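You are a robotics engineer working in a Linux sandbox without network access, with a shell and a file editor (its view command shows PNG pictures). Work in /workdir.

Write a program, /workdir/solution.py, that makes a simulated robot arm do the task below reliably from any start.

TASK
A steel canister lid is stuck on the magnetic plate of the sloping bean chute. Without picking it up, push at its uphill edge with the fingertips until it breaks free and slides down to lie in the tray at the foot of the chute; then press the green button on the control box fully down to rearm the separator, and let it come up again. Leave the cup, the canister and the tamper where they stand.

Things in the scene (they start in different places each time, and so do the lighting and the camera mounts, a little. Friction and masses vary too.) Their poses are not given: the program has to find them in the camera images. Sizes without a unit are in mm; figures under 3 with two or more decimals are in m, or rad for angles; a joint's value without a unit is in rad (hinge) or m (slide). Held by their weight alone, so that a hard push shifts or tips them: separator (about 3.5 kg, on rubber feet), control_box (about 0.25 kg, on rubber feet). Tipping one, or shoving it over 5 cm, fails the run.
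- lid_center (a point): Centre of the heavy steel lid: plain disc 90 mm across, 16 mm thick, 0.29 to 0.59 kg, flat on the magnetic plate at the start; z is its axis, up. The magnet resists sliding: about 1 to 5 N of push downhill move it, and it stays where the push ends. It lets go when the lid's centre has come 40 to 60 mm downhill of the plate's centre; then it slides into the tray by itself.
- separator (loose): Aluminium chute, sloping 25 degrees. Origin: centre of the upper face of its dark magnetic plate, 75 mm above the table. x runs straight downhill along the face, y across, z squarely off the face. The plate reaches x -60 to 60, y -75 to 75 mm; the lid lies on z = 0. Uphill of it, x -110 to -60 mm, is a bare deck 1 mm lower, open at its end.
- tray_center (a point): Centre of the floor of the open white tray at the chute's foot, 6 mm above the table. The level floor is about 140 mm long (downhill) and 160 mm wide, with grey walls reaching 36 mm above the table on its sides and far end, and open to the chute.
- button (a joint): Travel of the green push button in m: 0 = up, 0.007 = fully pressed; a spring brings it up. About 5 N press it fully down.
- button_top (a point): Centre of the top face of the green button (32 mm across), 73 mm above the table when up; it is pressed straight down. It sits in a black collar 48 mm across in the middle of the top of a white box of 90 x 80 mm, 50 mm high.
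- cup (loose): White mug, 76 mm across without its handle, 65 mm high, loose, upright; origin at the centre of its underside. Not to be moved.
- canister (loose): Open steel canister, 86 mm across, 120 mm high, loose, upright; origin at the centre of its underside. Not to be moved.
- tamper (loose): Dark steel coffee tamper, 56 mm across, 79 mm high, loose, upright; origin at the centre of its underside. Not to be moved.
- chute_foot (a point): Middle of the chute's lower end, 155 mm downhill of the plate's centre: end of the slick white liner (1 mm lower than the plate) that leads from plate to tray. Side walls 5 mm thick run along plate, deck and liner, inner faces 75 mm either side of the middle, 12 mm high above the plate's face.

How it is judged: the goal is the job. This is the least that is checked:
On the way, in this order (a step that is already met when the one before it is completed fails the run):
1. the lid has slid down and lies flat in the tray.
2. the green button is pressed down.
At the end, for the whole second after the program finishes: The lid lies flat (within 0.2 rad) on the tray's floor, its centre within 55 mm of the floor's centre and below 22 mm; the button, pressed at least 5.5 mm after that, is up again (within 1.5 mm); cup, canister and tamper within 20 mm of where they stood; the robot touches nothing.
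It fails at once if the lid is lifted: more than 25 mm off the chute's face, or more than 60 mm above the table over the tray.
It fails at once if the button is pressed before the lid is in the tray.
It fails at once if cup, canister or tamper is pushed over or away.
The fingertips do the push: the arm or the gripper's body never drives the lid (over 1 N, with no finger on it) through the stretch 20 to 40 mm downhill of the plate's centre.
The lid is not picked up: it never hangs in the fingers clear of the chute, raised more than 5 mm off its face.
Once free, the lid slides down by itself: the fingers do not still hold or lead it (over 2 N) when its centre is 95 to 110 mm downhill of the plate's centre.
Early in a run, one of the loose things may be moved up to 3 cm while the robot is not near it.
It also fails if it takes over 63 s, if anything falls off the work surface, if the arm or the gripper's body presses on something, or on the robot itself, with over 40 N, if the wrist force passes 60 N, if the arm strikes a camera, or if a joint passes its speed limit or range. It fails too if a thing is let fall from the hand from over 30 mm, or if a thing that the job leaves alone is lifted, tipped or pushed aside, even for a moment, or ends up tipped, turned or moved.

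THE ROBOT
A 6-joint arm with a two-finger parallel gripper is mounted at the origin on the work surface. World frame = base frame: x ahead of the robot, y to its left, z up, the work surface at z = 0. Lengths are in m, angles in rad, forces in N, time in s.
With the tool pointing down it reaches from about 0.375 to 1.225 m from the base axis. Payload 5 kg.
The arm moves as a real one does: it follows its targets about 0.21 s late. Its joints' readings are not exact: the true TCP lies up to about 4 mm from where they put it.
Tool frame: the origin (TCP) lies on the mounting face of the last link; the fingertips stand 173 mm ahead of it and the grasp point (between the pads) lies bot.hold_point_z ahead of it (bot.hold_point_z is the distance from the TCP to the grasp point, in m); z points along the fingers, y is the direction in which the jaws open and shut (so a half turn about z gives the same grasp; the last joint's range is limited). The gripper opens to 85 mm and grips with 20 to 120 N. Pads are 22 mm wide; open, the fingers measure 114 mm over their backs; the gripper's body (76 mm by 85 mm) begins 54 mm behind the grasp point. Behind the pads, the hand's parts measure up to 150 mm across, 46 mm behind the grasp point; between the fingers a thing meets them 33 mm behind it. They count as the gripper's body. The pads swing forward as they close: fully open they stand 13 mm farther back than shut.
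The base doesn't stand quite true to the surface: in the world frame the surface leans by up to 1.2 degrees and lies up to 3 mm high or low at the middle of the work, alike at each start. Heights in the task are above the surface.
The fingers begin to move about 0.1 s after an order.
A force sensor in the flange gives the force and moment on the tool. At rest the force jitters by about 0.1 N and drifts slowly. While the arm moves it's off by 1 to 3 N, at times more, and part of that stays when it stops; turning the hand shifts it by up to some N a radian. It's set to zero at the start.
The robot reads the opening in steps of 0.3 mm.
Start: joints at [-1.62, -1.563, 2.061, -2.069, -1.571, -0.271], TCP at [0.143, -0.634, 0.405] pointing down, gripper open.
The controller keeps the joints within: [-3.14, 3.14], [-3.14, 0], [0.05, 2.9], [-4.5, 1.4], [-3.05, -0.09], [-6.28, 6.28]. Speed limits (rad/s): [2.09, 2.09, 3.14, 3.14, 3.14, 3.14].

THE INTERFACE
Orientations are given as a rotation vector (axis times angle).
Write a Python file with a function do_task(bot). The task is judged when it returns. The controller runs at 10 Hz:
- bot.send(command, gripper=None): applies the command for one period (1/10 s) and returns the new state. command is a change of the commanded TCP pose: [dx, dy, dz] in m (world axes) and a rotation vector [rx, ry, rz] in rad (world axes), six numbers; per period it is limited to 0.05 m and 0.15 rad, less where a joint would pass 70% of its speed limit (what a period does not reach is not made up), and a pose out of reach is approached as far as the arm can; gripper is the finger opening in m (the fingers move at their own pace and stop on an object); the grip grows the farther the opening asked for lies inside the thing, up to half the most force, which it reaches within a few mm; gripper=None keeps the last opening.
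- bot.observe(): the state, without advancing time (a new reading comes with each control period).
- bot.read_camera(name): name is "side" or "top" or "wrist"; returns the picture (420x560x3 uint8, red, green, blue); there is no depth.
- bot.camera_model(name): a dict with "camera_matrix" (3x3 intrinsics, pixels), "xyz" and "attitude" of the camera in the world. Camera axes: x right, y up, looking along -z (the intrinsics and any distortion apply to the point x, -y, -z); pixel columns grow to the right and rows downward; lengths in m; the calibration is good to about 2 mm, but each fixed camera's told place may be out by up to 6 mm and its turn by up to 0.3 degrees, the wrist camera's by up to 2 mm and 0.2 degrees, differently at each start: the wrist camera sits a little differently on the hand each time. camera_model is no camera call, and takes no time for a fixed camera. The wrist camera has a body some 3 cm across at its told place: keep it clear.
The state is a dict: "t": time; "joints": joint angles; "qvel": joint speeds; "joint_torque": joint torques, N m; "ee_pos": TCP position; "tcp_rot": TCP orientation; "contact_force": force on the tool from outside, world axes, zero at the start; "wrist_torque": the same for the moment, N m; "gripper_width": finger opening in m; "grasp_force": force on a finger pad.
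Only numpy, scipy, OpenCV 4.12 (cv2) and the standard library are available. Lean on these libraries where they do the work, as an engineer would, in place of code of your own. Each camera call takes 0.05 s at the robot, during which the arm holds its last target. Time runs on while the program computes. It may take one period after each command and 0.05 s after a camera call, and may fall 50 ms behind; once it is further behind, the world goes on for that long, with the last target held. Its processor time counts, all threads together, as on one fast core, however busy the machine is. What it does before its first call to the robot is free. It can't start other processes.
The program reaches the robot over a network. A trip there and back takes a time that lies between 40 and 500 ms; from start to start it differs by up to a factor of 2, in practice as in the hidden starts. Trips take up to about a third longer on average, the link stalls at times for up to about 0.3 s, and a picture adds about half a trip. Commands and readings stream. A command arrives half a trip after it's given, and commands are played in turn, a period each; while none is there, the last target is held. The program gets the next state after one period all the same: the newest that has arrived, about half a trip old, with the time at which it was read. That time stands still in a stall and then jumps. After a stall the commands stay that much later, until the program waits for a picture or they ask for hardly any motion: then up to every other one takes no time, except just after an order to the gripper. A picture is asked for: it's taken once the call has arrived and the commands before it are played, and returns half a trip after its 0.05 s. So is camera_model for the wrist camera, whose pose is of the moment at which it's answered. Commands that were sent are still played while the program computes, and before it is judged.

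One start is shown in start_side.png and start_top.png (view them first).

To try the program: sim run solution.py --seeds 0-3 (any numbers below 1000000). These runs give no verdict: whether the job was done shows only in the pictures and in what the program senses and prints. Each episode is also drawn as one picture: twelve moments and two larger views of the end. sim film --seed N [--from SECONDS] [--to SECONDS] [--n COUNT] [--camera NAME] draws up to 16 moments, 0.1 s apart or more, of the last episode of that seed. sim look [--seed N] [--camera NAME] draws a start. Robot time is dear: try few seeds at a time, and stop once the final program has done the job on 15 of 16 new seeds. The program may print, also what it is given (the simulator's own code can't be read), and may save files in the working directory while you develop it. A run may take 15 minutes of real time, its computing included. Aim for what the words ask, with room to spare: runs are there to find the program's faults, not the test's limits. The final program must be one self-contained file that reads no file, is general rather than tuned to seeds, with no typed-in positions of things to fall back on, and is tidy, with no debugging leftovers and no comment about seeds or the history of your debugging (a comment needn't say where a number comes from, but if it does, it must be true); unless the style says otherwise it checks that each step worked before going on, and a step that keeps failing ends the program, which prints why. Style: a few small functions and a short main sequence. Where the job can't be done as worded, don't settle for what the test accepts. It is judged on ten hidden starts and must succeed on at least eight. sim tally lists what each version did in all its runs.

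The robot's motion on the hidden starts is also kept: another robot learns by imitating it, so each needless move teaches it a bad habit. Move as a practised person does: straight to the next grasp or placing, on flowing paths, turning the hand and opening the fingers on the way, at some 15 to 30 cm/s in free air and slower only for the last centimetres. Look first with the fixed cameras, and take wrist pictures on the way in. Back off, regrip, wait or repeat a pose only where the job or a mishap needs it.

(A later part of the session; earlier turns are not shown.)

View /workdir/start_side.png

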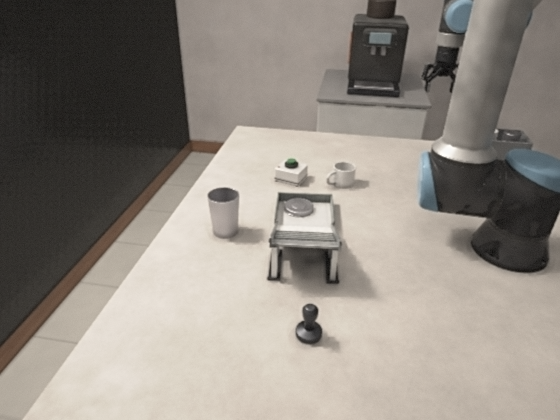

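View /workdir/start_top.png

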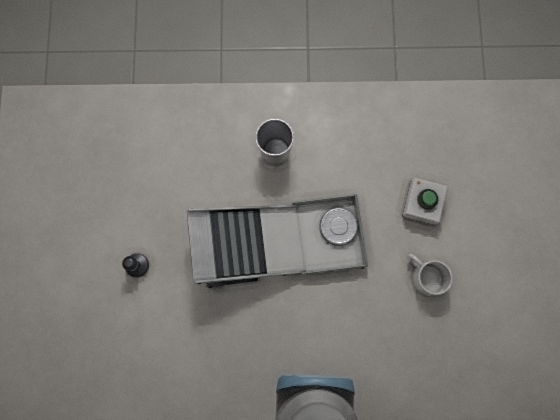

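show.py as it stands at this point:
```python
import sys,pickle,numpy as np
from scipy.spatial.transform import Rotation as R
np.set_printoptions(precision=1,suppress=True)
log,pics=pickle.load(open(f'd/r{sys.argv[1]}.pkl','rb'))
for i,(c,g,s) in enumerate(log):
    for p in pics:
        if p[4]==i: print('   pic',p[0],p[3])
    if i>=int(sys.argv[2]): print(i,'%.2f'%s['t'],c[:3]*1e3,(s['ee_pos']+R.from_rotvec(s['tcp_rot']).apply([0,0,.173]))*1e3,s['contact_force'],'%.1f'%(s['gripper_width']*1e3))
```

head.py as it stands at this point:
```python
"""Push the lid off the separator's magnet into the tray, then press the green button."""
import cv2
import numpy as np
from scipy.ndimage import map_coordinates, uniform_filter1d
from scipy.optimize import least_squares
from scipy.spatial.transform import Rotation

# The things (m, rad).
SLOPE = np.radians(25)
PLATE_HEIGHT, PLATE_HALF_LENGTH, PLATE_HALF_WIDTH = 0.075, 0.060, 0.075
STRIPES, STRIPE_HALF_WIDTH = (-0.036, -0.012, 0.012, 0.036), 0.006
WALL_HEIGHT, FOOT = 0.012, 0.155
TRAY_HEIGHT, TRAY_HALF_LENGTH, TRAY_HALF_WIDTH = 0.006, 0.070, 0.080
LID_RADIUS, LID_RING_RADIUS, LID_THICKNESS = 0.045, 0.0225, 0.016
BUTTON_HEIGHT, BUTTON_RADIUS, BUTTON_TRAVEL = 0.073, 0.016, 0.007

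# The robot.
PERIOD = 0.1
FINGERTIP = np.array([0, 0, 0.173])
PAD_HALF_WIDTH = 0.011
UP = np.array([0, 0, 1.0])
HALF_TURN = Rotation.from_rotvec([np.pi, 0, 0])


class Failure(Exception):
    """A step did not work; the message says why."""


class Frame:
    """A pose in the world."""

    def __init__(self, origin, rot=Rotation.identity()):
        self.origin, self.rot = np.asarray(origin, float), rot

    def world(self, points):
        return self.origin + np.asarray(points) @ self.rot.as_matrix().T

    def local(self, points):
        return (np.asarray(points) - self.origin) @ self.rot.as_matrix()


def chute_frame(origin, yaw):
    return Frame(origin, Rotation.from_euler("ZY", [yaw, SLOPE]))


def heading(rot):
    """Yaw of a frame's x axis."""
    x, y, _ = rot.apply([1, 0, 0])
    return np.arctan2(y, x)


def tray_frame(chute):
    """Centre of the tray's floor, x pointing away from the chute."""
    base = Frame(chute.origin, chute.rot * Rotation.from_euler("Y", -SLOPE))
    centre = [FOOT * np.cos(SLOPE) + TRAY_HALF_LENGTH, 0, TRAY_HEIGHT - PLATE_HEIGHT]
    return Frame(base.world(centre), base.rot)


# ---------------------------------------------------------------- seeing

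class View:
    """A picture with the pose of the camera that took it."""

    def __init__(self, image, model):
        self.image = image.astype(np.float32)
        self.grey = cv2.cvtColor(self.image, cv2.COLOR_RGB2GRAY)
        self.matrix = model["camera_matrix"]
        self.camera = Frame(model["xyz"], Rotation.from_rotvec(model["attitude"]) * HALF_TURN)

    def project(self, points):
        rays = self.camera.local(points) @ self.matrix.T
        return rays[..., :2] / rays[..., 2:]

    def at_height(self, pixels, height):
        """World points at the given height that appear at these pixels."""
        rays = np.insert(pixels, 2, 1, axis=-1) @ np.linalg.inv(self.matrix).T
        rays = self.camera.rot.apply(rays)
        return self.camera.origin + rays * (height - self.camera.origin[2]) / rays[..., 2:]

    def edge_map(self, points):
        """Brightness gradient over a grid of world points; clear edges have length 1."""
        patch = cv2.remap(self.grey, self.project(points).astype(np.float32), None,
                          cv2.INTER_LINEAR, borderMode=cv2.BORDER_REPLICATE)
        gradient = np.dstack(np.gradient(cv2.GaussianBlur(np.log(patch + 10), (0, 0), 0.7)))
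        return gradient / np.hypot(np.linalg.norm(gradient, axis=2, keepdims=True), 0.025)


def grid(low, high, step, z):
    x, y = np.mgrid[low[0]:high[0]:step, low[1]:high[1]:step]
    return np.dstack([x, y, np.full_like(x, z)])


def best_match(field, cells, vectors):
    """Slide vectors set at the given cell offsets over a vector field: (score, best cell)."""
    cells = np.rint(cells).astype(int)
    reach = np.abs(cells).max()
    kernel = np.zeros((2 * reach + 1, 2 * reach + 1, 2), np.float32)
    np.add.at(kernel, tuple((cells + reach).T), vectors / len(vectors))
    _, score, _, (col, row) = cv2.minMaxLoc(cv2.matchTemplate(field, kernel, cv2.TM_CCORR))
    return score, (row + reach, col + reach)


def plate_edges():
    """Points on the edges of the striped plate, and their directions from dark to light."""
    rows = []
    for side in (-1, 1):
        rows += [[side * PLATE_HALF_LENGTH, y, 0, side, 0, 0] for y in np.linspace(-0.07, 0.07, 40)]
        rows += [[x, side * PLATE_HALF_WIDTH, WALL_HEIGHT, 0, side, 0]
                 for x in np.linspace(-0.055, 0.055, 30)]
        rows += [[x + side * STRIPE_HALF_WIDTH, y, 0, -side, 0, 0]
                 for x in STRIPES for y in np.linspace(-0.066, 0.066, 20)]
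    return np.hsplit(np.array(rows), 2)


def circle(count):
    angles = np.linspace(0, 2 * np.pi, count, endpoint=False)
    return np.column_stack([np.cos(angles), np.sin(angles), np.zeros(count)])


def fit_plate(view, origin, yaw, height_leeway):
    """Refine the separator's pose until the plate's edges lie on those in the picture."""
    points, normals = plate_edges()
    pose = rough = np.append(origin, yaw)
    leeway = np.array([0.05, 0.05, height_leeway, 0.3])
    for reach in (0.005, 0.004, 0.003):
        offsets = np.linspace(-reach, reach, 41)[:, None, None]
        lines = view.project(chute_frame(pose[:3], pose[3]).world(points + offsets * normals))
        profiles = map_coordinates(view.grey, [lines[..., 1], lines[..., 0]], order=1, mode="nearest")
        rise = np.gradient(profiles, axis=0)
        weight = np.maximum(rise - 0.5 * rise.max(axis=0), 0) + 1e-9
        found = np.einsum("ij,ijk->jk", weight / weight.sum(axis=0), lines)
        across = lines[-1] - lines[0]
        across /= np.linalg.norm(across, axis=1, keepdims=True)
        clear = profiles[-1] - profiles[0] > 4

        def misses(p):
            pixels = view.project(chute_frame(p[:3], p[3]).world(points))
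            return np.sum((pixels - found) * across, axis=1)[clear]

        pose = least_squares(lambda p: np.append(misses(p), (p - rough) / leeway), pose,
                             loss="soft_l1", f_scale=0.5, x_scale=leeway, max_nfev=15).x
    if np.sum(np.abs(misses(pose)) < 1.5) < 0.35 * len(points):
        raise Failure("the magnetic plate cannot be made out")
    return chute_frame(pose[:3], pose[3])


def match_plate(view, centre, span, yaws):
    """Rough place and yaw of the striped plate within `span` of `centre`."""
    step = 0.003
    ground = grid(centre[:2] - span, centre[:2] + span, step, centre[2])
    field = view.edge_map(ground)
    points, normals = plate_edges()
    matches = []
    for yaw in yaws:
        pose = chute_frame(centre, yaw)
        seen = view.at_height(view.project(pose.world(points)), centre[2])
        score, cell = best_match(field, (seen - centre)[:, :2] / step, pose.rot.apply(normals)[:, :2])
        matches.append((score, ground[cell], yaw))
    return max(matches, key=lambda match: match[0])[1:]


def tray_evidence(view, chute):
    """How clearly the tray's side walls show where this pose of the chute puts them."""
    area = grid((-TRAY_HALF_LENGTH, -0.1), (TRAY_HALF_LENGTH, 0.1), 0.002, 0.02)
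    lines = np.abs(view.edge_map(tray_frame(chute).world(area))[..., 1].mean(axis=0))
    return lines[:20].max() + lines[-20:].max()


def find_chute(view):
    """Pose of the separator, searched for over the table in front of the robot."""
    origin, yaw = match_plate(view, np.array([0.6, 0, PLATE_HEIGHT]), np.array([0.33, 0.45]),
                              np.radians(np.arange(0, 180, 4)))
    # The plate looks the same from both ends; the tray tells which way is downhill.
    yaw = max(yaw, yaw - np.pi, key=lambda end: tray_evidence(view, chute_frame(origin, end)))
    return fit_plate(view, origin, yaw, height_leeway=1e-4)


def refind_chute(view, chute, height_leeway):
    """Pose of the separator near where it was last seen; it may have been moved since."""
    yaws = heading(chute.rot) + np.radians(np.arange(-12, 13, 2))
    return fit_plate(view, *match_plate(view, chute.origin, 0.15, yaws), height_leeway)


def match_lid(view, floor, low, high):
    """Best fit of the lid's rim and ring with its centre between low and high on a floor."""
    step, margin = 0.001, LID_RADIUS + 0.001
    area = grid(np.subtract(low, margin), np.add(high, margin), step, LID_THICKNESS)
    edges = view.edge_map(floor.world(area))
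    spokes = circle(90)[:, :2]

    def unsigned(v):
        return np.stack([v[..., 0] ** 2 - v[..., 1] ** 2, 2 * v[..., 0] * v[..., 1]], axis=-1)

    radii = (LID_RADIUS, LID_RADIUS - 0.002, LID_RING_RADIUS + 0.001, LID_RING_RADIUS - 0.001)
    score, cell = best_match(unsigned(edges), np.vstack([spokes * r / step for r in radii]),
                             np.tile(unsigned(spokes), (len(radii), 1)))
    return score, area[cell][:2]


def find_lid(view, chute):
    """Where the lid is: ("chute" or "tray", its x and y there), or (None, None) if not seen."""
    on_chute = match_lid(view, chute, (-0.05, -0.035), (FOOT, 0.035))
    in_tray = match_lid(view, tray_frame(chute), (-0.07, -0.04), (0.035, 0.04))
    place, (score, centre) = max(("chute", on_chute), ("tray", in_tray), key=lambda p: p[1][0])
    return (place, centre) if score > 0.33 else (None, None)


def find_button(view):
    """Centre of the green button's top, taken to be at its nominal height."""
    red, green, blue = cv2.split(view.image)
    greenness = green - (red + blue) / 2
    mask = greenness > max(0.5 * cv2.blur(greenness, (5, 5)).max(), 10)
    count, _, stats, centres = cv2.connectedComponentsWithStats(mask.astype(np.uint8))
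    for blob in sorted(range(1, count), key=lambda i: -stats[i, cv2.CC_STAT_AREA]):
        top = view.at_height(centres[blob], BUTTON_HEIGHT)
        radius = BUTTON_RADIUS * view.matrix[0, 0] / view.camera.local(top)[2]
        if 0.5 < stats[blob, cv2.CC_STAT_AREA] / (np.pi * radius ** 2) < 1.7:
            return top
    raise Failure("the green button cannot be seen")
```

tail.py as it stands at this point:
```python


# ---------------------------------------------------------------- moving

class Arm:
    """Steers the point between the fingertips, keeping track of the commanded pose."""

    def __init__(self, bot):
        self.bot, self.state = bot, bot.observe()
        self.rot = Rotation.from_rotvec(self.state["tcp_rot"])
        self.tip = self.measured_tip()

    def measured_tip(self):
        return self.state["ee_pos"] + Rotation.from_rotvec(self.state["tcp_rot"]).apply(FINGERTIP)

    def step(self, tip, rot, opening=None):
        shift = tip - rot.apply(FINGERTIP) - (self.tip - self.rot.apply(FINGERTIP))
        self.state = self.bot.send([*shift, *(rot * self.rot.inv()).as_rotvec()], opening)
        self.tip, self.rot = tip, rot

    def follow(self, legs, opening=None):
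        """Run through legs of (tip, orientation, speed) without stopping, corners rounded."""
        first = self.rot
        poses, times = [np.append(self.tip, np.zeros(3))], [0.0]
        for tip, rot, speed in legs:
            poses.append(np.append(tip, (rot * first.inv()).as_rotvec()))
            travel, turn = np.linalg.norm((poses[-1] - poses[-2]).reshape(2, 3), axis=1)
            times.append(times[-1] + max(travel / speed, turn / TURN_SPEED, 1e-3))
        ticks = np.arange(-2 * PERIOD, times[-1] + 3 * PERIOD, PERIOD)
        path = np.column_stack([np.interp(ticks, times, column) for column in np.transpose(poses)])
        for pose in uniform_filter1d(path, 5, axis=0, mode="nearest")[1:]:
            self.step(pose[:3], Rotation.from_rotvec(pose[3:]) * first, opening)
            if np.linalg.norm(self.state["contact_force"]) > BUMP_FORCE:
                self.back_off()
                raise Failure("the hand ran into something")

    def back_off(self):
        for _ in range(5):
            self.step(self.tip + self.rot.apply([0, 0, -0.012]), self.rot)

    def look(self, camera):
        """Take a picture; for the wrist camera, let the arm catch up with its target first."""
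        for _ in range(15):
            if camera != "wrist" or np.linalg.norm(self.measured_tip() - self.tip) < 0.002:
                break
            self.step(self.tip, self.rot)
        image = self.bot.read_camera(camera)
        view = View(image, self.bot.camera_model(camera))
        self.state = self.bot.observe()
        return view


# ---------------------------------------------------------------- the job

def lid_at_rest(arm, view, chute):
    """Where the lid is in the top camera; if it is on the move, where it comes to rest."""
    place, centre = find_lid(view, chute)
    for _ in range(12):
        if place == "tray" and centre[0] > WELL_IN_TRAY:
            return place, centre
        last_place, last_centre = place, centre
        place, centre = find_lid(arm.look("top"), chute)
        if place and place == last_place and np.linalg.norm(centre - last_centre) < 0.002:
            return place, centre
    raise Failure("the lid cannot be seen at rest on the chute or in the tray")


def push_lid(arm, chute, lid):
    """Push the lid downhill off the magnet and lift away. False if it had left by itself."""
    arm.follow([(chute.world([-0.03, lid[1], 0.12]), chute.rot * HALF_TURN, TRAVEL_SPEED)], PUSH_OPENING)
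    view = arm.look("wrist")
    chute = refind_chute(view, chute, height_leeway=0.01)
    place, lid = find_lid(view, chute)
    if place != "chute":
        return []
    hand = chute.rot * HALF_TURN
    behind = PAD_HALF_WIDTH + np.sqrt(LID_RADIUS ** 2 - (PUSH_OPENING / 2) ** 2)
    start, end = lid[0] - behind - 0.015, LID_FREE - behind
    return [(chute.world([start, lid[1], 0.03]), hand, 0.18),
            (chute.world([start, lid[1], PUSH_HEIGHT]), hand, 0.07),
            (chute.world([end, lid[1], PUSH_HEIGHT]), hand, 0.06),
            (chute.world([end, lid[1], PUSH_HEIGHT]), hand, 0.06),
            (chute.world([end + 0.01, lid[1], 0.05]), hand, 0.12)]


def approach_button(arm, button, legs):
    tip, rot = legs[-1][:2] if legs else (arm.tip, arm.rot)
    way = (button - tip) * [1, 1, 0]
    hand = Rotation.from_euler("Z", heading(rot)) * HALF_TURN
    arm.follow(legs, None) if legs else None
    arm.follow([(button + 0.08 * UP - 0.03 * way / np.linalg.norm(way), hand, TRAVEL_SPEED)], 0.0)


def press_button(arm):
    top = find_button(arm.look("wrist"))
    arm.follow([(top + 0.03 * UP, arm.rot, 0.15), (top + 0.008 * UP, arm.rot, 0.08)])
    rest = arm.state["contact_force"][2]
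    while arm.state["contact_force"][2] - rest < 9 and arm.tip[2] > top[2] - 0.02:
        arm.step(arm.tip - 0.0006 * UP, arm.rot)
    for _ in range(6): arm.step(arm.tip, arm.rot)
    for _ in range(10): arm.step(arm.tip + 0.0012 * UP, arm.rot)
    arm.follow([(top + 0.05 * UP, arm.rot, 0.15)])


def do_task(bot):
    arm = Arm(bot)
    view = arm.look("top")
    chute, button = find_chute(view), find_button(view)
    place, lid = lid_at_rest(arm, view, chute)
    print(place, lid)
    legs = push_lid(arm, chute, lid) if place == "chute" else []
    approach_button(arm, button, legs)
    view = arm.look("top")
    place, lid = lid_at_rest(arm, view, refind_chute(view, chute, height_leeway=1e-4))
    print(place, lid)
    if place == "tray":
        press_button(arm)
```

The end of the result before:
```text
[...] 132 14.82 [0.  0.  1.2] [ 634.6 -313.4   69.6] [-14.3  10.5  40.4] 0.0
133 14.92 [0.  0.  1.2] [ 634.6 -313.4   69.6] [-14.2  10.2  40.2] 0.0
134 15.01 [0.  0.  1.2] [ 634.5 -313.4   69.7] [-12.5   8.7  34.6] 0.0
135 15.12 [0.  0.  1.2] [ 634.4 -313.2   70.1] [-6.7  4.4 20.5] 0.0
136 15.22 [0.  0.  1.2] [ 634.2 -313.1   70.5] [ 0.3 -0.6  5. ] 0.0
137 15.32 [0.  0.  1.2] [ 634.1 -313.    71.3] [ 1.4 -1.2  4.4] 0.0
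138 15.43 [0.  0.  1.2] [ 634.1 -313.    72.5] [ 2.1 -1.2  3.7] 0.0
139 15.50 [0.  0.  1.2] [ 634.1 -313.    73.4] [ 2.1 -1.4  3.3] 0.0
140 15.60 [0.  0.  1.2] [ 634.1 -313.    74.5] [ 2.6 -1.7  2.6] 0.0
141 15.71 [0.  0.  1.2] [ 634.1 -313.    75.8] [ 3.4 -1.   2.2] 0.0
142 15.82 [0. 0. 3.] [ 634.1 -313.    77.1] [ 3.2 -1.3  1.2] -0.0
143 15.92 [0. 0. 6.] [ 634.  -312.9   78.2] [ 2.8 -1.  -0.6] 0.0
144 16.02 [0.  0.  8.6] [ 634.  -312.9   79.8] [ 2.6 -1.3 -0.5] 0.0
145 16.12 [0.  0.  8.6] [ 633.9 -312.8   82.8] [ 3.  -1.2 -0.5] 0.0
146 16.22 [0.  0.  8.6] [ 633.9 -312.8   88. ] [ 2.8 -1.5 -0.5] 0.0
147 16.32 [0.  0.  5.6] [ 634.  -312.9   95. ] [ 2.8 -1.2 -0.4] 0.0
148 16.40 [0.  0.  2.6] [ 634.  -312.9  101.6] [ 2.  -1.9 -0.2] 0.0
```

```bash
cd /workdir; sim film --seed 0 --from 5.8 --to 8.8 --n 16 --camera wrist
```

View /workdir/pics/film_9_0.png

```text
picture: /workdir/pics/part_0_0.png
```

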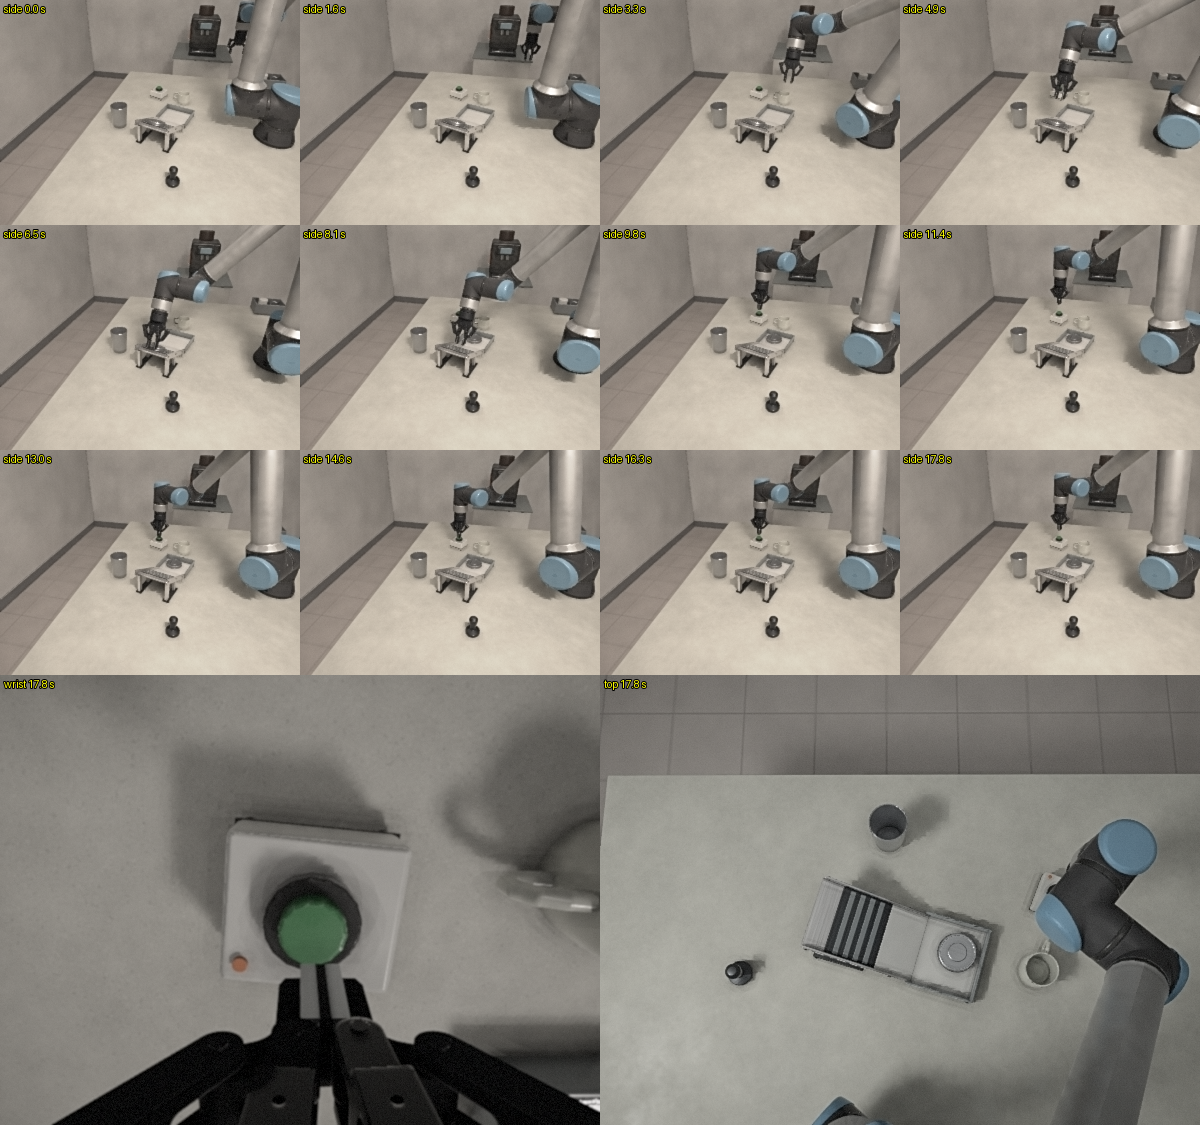

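View /workdir/pics/part_0_0.png

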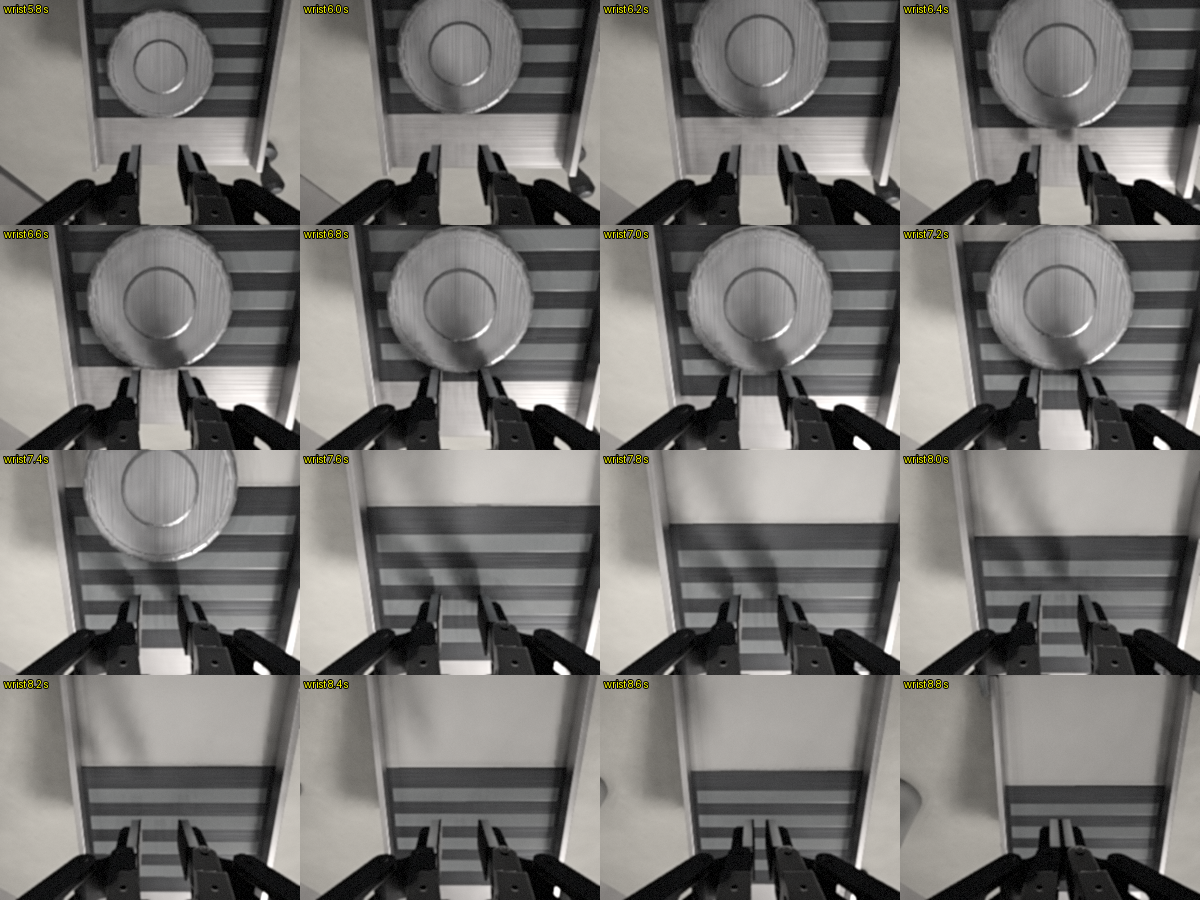

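```bash
cd /workdir; python3 - <<'E'
s=open('head.py').read()
def rep(a,b):
    global s
    assert a in s,a
    s=s.replace(a,b)
rep('''"""Push the lid off the separator's magnet into the tray, then press the green button."""''',
'''"""Push the lid off the separator's magnet into the tray, then press the green button.

If the lid reaches the tray without being touched there is nothing to push: the program
says so and does only the rest of the job. Units are m, rad, N and s.
"""''')
rep("# The things (m, rad).","# The things.")
rep('''HALF_TURN = Rotation.from_rotvec([np.pi, 0, 0])
''','''HALF_TURN = Rotation.from_rotvec([np.pi, 0, 0])

# The moves.
TRAVEL_SPEED, PUSH_SPEED, TURN_SPEED = 0.28, 0.06, 0.8
PUSH_OPENING = 0.025    # two fingertips a little apart keep the disc centred
PUSH_HEIGHT = 0.006     # of the fingertips above the plate
LID_FREE = 0.075        # the push ends with the lid's centre here, past the magnet's hold
WELL_IN_TRAY = LID_RADIUS - TRAY_HALF_LENGTH - 0.003
STOP_FORCE = 8.0        # more than the button's spring can give
BUMP_FORCE = 30.0
TRIES = 3
''')
a=s.index("def find_button")
s=s[:a]+'''def find_button(view, height=BUTTON_HEIGHT):
    """Centre of the green button's top if it is at this height, and its radius then."""
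    red, green, blue = cv2.split(view.image)
    greenness = green - (red + blue) / 2
    mask = greenness > max(0.5 * cv2.blur(greenness, (5, 5)).max(), 10)
    outlines, _ = cv2.findContours(mask.astype(np.uint8), cv2.RETR_EXTERNAL, cv2.CHAIN_APPROX_NONE)
    for outline in sorted(outlines, key=cv2.contourArea, reverse=True):
        rim = view.at_height(outline[:, 0], height)
        moments = cv2.moments(rim[:, :2].astype(np.float32))
        radius = np.sqrt(moments["m00"] / np.pi)
        if 0.65 < radius / BUTTON_RADIUS < 1.3:
            return np.array([moments["m10"] / moments["m00"], moments["m01"] / moments["m00"], height]), radius
    raise Failure("the green button cannot be seen")
'''
open('head.py','w').write(s)
E
cat > tail.py <<'E'


# ---------------------------------------------------------------- moving

class Arm:
    """Steers the point between the fingertips, keeping track of the commanded pose."""

    def __init__(self, bot):
        self.bot, self.state = bot, bot.observe()
        self.rot = Rotation.from_rotvec(self.state["tcp_rot"])
        self.tip = self.measured_tip()

    def measured_tip(self):
        return self.state["ee_pos"] + Rotation.from_rotvec(self.state["tcp_rot"]).apply(FINGERTIP)

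    def step(self, tip, rot, opening=None):
        shift = tip - rot.apply(FINGERTIP) - (self.tip - self.rot.apply(FINGERTIP))
        self.state = self.bot.send([*shift, *(rot * self.rot.inv()).as_rotvec()], opening)
        self.tip, self.rot = tip, rot

    def follow(self, legs, opening=None):
        """Run through legs of (tip, orientation, speed) in one flow, corners rounded.

        The fingers go to `opening` during the last leg. Returns the forces felt on the way.
        """
        first = self.rot
        poses, times, forces = [np.append(self.tip, np.zeros(3))], [0.0], []
        for tip, rot, speed in legs:
            poses.append(np.append(tip, (rot * first.inv()).as_rotvec()))
            travel, turn = np.linalg.norm((poses[-1] - poses[-2]).reshape(2, 3), axis=1)
            times.append(times[-1] + max(travel / speed, turn / TURN_SPEED, 1e-3))
        ticks = np.arange(-PERIOD, times[-1] + 3 * PERIOD, PERIOD)
        path = np.column_stack([np.interp(ticks, times, column) for column in np.transpose(poses)])
        for tick, pose in zip(ticks, uniform_filter1d(path, 5, axis=0, mode="nearest")):
            self.step(pose[:3], Rotation.from_rotvec(pose[3:]) * first,
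                      opening if tick > times[-2] + 2 * PERIOD else None)
            forces.append(self.state["contact_force"])
            if np.linalg.norm(forces[-1]) > BUMP_FORCE:
                for _ in range(5):
                    self.step(self.tip - self.rot.apply([0, 0, 0.012]), self.rot)
                raise Failure("the hand ran into something")
        return np.array(forces)

    def look(self, camera):
        """Take a picture; for the wrist camera, let the arm catch up with its target first."""
        for _ in range(15):
            if camera != "wrist" or np.linalg.norm(self.measured_tip() - self.tip) < 0.002:
                break
            self.step(self.tip, self.rot)
        view = View(self.bot.read_camera(camera), self.bot.camera_model(camera))
        self.state = self.bot.observe()
        return view


# ---------------------------------------------------------------- the job

def lid_on_plate(arm, view, chute):
    """The lid's place on the plate, or None if it lies in the tray. Waits while it slides."""
    place, centre = find_lid(view, chute)
    for _ in range(12):
        if place == "tray" and centre[0] > WELL_IN_TRAY:
            return None
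        last_place, last_centre = place, centre
        place, centre = find_lid(arm.look("top"), chute)
        if (place == last_place == "chute" and centre[0] < LID_FREE
                and np.linalg.norm(centre - last_centre) < 0.002):
            return centre
    raise Failure("the lid is neither at rest on the plate nor wholly in the tray")


def plan_push(arm, chute, lid):
    """Go over the lid for a close look. Returns the legs of the push: none if the lid has left."""
    above = chute.world([-0.03, lid[1], 0.12])
    arm.follow([(above, chute.rot * HALF_TURN, TRAVEL_SPEED)], PUSH_OPENING)
    view = arm.look("wrist")
    chute = refind_chute(view, chute, height_leeway=0.01)
    place, lid = find_lid(view, chute)
    if place != "chute" or lid[0] > LID_FREE:
        return []
    behind = PAD_HALF_WIDTH + np.sqrt(LID_RADIUS ** 2 - (PUSH_OPENING / 2) ** 2)
    start, end = lid[0] - behind - 0.015, LID_FREE - behind
    course = [(start, 0.03, 0.18), (start, PUSH_HEIGHT, 0.07),
              (end, PUSH_HEIGHT, PUSH_SPEED), (end + 0.02, 0.04, 0.12)]
    return [(chute.world([x, lid[1], z]), chute.rot * HALF_TURN, speed) for x, z, speed in course]


def leg_to_button(button, tip, rot):
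    """The leg that ends just short of the button, hand upright and its camera ahead."""
    bearing = np.arctan2(*(button - tip)[1::-1])
    askew = (heading(rot) - bearing + np.pi) % (2 * np.pi) - np.pi
    hand = Rotation.from_euler("Z", bearing + np.clip(askew, -1, 1)) * HALF_TURN
    return button + hand.apply([-0.035, 0, -0.08]), hand, TRAVEL_SPEED


def clear_chute(arm, view, chute, button):
    """Get the lid into the tray, ending with the hand over the button."""
    lid = lid_on_plate(arm, view, chute)
    pushed = False
    for _ in range(TRIES):
        push = [] if lid is None else plan_push(arm, chute, lid)
        pushed = pushed or bool(push)
        tip, rot = push[-1][:2] if push else (arm.tip, arm.rot)
        arm.follow(push + [leg_to_button(button, tip, rot)], opening=0.0)
        view = arm.look("top")
        chute = refind_chute(view, chute, height_leeway=1e-4)
        lid = lid_on_plate(arm, view, chute)
        if lid is None:
            print("The lid was pushed off the plate and lies in the tray." if pushed else
                  "NO PUSH MADE: the lid was not held on the plate and lay in the tray untouched.")
            return
    raise Failure("the lid is still on the plate after pushing")


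def press_to_stop(arm, top):
    """Press down at `top` until something firm is met.

    Returns the height at which the fingertips touched, or None if they did not feel the
    button's travel and then its stop.
    """
    forces = arm.follow([(top + 0.035 * UP, arm.rot, 0.18), (top + 0.014 * UP, arm.rot, 0.08)])
    unloaded, touch = np.median(forces[:, 2]), arm.tip[2]
    for _ in range(80):
        height, force = arm.measured_tip()[2], arm.state["contact_force"][2] - unloaded
        if force > STOP_FORCE:
            return touch if touch - height > 0.6 * BUTTON_TRAVEL else None
        if force < 1.0:
            touch = height
        if height < top[2] - 0.02:
            break
        # Readings come late, so the target never leads them by much more than the travel
        # that the spring's force shows to be left.
        lead = np.clip(0.0065 - 0.0013 * force, 0.001, 0.0065)
        arm.step(arm.tip - np.clip(arm.tip[2] - height + lead, 0, 0.002) * UP, arm.rot)
    return None


def press_button(arm):
    """Press the button fully down, let go, and see that it is up again."""
    for _ in range(TRIES):
        before = arm.look("wrist")
        top, _ = find_button(before)
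        touch = press_to_stop(arm, top)
        arm.follow([(top + 0.06 * UP, arm.rot, 0.15)])
        if touch is not None:
            after = arm.look("wrist")
            print("CHK", touch, top, find_button(before, touch), find_button(after, touch))
            return
    raise Failure("the button was not felt to go down to its stop")


def do_task(bot):
    arm = Arm(bot)
    try:
        view = arm.look("top")
        chute, (button, _) = find_chute(view), find_button(view)
        clear_chute(arm, view, chute, button)
        press_button(arm)
    except Failure as failure:
        print("Stopped:", failure)
E
cat head.py tail.py dbg.py > dev.py; for s in 16 35 12 1; do sim run dev.py --seeds $s; done;  python3 show.py 0.40514 50
```

```text
seed 16: ran (18.2 s, 0.2 s of it while the program computed)
  peaks (forces smoothed over 0.04 s; joint_speed as a share of its limit): {'wrist_N': 20.16, 'joint_speed': 0.27}
  printed:
    The lid was pushed off the plate and lies in the tray.
    CHK 0.07926333945500025 [ 0.44213847 -0.27426695  0.073     ] (array([ 0.44212077, -0.27566646,  0.07926334]), np.float64(0.015163913698886484)) (array([ 0.44239313, -0.27584701,  0.07926334]), np.float64(0.015426457453942397))
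    log 0.38926
seed 16 drawn, picture: /workdir/pics/film_10_16.png
1 run
seed 35: ran (17.86 s, 0.19 s of it while the program computed)
  peaks (forces smoothed over 0.04 s; joint_speed as a share of its limit): {'wrist_N': 19.04, 'joint_speed': 0.26}
  printed:
    The lid was pushed off the plate and lies in the tray.
    CHK 0.07857493502499788 [ 0.6377238  -0.29710544  0.073     ] (array([ 0.63819962, -0.29812978,  0.07857494]), np.float64(0.014852138948857754)) (array([ 0.63844106, -0.29866257,  0.07857494]), np.float64(0.015045656455006572))
    log 0.40514
seed 35 drawn, picture: /workdir/pics/film_11_35.png
1 run
seed 12: ran (9.48 s, 0.2 s of it while the program computed)
  peaks (forces smoothed over 0.04 s; joint_speed as a share of its limit): {'wrist_N': 17.58, 'joint_speed': 0.25}
  printed:
    NO PUSH MADE: the lid was not held on the plate and lay in the tray untouched.
    CHK 0.07913631756502532 [ 0.4843927  -0.27310114  0.073     ] (array([ 0.48549116, -0.27313305,  0.07913632]), np.float64(0.015070788477005648)) (array([ 0.48579099, -0.27363618,  0.07913632]), np.float64(0.015437002233730915))
    log 0.39788
seed 12 drawn, picture: /workdir/pics/film_12_12.png
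1 run
seed 1: ran (9.37 s, 0.2 s of it while the program computed)
  peaks (forces smoothed over 0.04 s; joint_speed as a share of its limit): {'wrist_N': 16.85, 'joint_speed': 0.24}
  printed:
    NO PUSH MADE: the lid was not held on the plate and lay in the tray untouched.
    CHK 0.0801163575423624 [ 0.46580249 -0.31303531  0.073     ] (array([ 0.46697626, -0.31293178,  0.08011636]), np.float64(0.01480709903860795)) (array([ 0.46770446, -0.31335899,  0.08011636]), np.float64(0.015058904678560147))
    log 0.37834
seed 1 drawn, picture: /workdir/pics/film_13_1.png
1 run
   pic top 0.1833
   pic top 0.625
   pic wrist 5.0583
50 6.17 [-0.8  3.  -5.9] [505.2 196.5 152.4] [ 0.5 -1.4 -1.6] 24.9
51 6.28 [ 0.1 -0.3 -4.9] [502.2 207.5 144.7] [ 0.5 -1.8 -1.8] 24.9
52 6.38 [ 0.5 -1.9 -4.1] [500.1 214.6 138.4] [ 0.2 -1.6 -1.1] 24.9
53 6.48 [ 0.9 -3.5 -3.4] [498.7 219.7 131.8] [-0.1 -0.9 -0.4] 24.9
54 6.58 [ 1.3 -5.1 -2.6] [498.1 221.4 126.4] [ 0.4 -1.2 -0.8] 24.9
55 6.66 [ 1.4 -5.3 -2.5] [498.2 221.1 123. ] [ 1.  -1.7 -1.6] 24.9
56 6.77 [ 1.4 -5.3 -2.5] [498.8 218.8 118.7] [ 0.2 -1.1 -1.8] 24.9
57 6.88 [ 1.4 -5.3 -2.5] [499.9 214.7 115.3] [ 0.1 -1.  -1.3] 24.9
58 6.98 [ 1.4 -5.3 -2.5] [501.2 209.7 112.3] [ 0.1 -1.3 -1.4] 24.9
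59 7.08 [ 1.4 -5.3 -2.5] [502.4 205.1 109.9] [ 0.5 -2.3 -0.6] 24.9
60 7.17 [ 1.4 -5.3 -2.5] [503.8 199.9 107.3] [ 0.2 -0.7 -0.6] 24.9
61 7.27 [ 1.4 -5.3 -2.5] [505.  195.1 104.9] [ 0.3 -1.3 -1.3] 24.9
62 7.38 [ 1.4 -5.3 -2.5] [506.6 189.  102. ] [ 0.4 -1.4 -0.7] 24.9
63 7.48 [ 1.4 -5.3 -2.5] [508.  183.8  99.4] [ 0.5 -1.3 -0.9] 24.9
64 7.58 [ 1.4 -5.3 -2.5] [509.3 178.9  97.1] [ 0.7 -2.  -1.1] 24.9
65 7.67 [ 1.4 -5.3 -2.5] [510.6 174.1  94.8] [ 0.3 -1.4 -0.9] 24.9
66 7.78 [ 1.4 -5.3 -2.5] [512.2 168.   91.8] [ 0.4 -1.3 -0.8] 24.9
67 7.87 [ 1.4 -5.3 -2.5] [513.3 163.6  89.7] [ 0.4 -1.5 -1.1] 24.9
68 7.95 [ 1.4 -5.3 -2.5] [514.5 159.2  87.6] [ 0.4 -1.6 -0.5] 24.9
69 8.07 [ 1.4 -5.3 -2.5] [516.2 152.6  84.4] [ 0.3 -1.6 -1. ] 24.9
70 8.18 [ 1.5 -5.9 -1.1] [517.7 146.9  81.7] [ 0.6 -1.5 -0.8] 24.9
71 8.25 [ 1.8 -6.8  0.7] [518.6 143.4  80. ] [-0.1 -1.1 -1. ] 24.9
72 8.38 [ 2.  -7.6  2.6] [520.4 136.3  76.9] [ 0.2 -1.4 -1.4] 24.9
73 8.47 [ 2.6 -9.6  4.5] [521.6 131.5  75.7] [ 0.1 -1.1 -1.4] 24.9
74 8.57 [  3.5 -12.9   6.4] [523.5 124.6  75.7] [ 0.3 -1.4 -1.9] 24.9
75 8.68 [  4.3 -15.5   6.8] [525.6 116.4  77.5] [ 0.2 -1.  -1.6] 24.9
76 8.78 [  5.  -17.9   6.7] [528.  107.5  80.5] [ 0.3 -1.1 -0.3] 24.9
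77 8.87 [  5.7 -20.3   6.6] [531.2  96.1  84.6] [ 0.1 -1.7 -1.9] 24.9
78 8.98 [  6.1 -21.5   6.4] [536.5  77.5  90.5] [-0.6 -1.1 -0.8] 24.9
79 9.07 [  6.1 -21.5   6.2] [541.1  61.3  94.8] [-0.1 -2.1 -0.6] 20.2
80 9.16 [  6.  -21.4   6. ] [546.9  41.1  99.3] [-0.5 -0.7 -0. ] 6.8
81 9.28 [  6.  -21.4   5.9] [555.   12.4 104.8] [ 0.9 -0.8 -0.5] 0.0
82 9.38 [  6.  -21.3   5.7] [562.2 -13.3 109.3] [-1.5 -1.2 -0.9] 0.0
83 9.47 [  6.  -21.3   5.5] [569.5 -39.6 113.9] [-0.6 -1.1  0.2] 0.0
84 9.57 [  6.  -21.3   5.3] [576.9 -66.1 118.4] [-0.8 -1.3 -0.7] 0.0
85 9.67 [  6.  -21.2   5.2] [583.7 -90.5 122.6] [-0.2 -0.6 -1.4] 0.0
86 9.78 [  6.  -21.2   5. ] [ 591.7 -119.3  127.5] [-0.4 -0.1 -0.5] 0.0
87 9.88 [  4.8 -17.1   3.9] [ 599.7 -148.1  132.4] [-1.4  0.2  0.1] 0.0
88 9.97 [  3.6 -12.8   2.8] [ 605.9 -170.3  136.2] [-0.6 -0.4 -0.2] 0.0
89 10.08 [ 2.4 -8.6  1.9] [ 614.1 -200.3  141.3] [ 0.4 -0.2  0.4] 0.0
90 10.18 [ 1.2 -4.3  0.9] [ 619.8 -221.   144.9] [ 0.4 -1.3  0.2] 0.0
91 10.28 [ 0.  -0.1  0. ] [ 625.1 -240.8  148.3] [-0.5 -1.5 -0.2] 0.0
   pic top 10.525
92 10.63 [0. 0. 0.] [ 631.9 -266.7  152.7] [-0.1  0.  -0.3] 0.0
   pic wrist 10.9667
93 11.07 [ 0.4 -1.9 -3. ] [ 632.3 -268.4  153. ] [-0.   0.3  0.2] 0.0
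94 11.17 [ 0.7 -3.8 -6. ] [ 632.4 -268.5  153. ] [-0.2  0.5  0.3] 0.0
95 11.27 [ 1.1 -5.7 -9. ] [ 632.5 -269.2  152. ] [-0.2  0.7  0.2] 0.0
96 11.37 [  1.1  -5.7 -10.6] [ 632.9 -271.1  149. ] [-0.2  0.7  0.8] 0.0
97 11.47 [  1.1  -5.7 -12.2] [ 633.6 -274.7  143.5] [0.4 0.2 0.2] 0.0
98 11.56 [  0.7  -3.8 -10.2] [ 634.5 -278.9  136.3] [-0.7 -0.2 -0.5] 0.0
99 11.65 [ 0.4 -1.9 -7.2] [ 635.3 -283.4  128.2] [-0.3  0.5  0.2] 0.0
100 11.78 [ 0.   0.  -4.2] [ 636.4 -289.4  115.5] [-0.3 -0.1 -1.1] 0.0
101 11.87 [ 0.   0.  -2.6] [ 637.  -292.9  106.8] [ 0.4  0.4 -0.4] 0.0
102 11.96 [ 0.  0. -1.] [ 637.4 -295.1   99.7] [ 0.7 -0.5 -0.9] 0.0
103 12.07 [0. 0. 0.] [ 637.6 -296.4   93.3] [-0.1  0.2 -0.4] 0.0
104 12.16 [ 0.   0.  -0.2] [ 637.6 -296.7   90.5] [-0.1 -0.  -0.5] 0.0
105 12.27 [ 0.  0. -2.] [ 637.7 -296.9   88.4] [ 0.1  0.1 -0. ] 0.0
106 12.37 [ 0.  0. -2.] [ 637.7 -297.    87.5] [0.2 0.2 0.3] 0.0
107 12.47 [ 0.   0.  -1.7] [ 637.7 -297.1   86.6] [-0.   0.3  0.6] 0.0
108 12.57 [ 0.   0.  -0.4] [ 637.7 -297.1   85.2] [ 0.3 -0.2  0.3] 0.0
109 12.66 [ 0.   0.  -1.8] [ 637.7 -297.1   83.8] [-0.1 -0.1  0.3] 0.0
110 12.77 [ 0.   0.  -1.4] [ 637.7 -297.1   82.3] [0.2 0.  0.5] 0.0
111 12.87 [ 0.   0.  -1.3] [ 637.7 -297.1   81.1] [-0.1 -0.1  0.9] 0.0
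112 12.97 [ 0.   0.  -0.7] [ 637.7 -297.1   79.7] [ 0.3 -0.2  0.3] 0.0
113 13.05 [ 0.  0. -2.] [ 637.7 -297.1   78.6] [-0.2  0.1  0.3] 0.0
114 13.18 [ 0.   0.  -1.3] [ 637.7 -297.1   77. ] [-0.6  0.4  1.8] 0.0
115 13.27 [0. 0. 0.] [ 637.7 -297.1   76. ] [-1.3  0.4  2.3] 0.0
116 13.37 [0. 0. 0.] [ 637.8 -297.1   74.6] [-1.7  0.4  2.5] 0.0
117 13.47 [ 0.   0.  -1.2] [ 637.7 -297.2   73.3] [-1.3  0.5  3.4] 0.0
118 13.55 [ 0.  0. -0.] [ 637.7 -297.2   72.9] [-1.7  0.6  3.4] 0.0
119 13.67 [ 0.   0.  -0.4] [ 637.8 -297.2   72.4] [-2.1  0.8  4.3] 0.0
120 13.75 [0. 0. 0.] [ 637.7 -297.2   71.9] [-2.   0.6  4.2] 0.0
121 13.87 [ 0.  0. -0.] [ 637.8 -297.2   71.4] [-2.4  0.8  4.9] 0.0
122 13.97 [ 0.   0.  -0.2] [ 637.8 -297.2   71.1] [-2.3  0.8  4.4] 0.0
123 14.07 [ 0.   0.  -0.3] [ 637.8 -297.2   70.9] [-2.5  1.   4.7] 0.0
124 14.17 [ 0.   0.  -0.1] [ 637.8 -297.2   70.8] [-2.4  1.   4.4] 0.0
125 14.25 [ 0.   0.  -0.1] [ 637.8 -297.2   70.7] [-2.7  0.9  4.5] 0.0
126 14.36 [ 0.   0.  -0.1] [ 637.8 -297.2   70.4] [-2.5  0.8  4.7] 0.0
127 14.44 [ 0.   0.  -0.2] [ 637.8 -297.2   70.3] [-2.9  0.9  5.7] 0.0
128 14.47 [ 0.   0.  -0.2] [ 637.8 -297.2   70.2] [-3.3  1.4  6.4] 0.0
129 14.47 [ 0.  0. -0.] [ 637.8 -297.2   70.2] [-3.3  1.4  6.4] 0.0
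130 14.75 [0. 0. 0.] [ 637.8 -297.3   70.1] [-6.3  3.3 13.5] 0.0
131 14.88 [0. 0. 3.] [ 637.9 -297.3   70. ] [-7.2  4.2 15.4] 0.0
132 14.97 [0. 0. 6.] [ 637.9 -297.3   70. ] [-7.8  4.4 16.7] 0.0
133 15.07 [0. 0. 9.] [ 637.9 -297.3   70.1] [-6.2  3.  12.1] 0.0
134 15.18 [ 0.  0. 12.] [ 637.7 -297.2   71.5] [-1.5  0.4  4.1] 0.0
135 15.27 [ 0.   0.  12.8] [ 637.7 -297.1   74.9] [-0.5  0.6  1.6] 0.0
136 15.34 [0.  0.  9.8] [ 637.7 -297.1   79.4] [-0.4  0.4 -0.4] 0.0
137 15.47 [0.  0.  6.8] [ 637.7 -297.1   91.3] [-0.  -0.2  0.2] 0.0
138 15.54 [0.  0.  3.8] [ 637.8 -297.2   98.6] [ 0.8  0.9 -0.2] 0.0
139 15.65 [0.  0.  0.8] [ 637.9 -297.2  110.3] [-0.6  0.7  0. ] 0.0
140 15.78 [0. 0. 0.] [ 637.9 -297.2  121.2] [-0.2  0.4  0.1] 0.0
141 15.87 [0. 0. 0.] [ 637.9 -297.2  126.8] [ 0.  -0.   0.9] 0.0
142 15.96 [0. 0. 0.] [ 637.9 -297.2  130.1] [ 0.2 -0.3  0.2] 0.0
143 16.07 [0. 0. 0.] [ 637.8 -297.2  131.9] [-0.1 -0.  -0. ] 0.0
```

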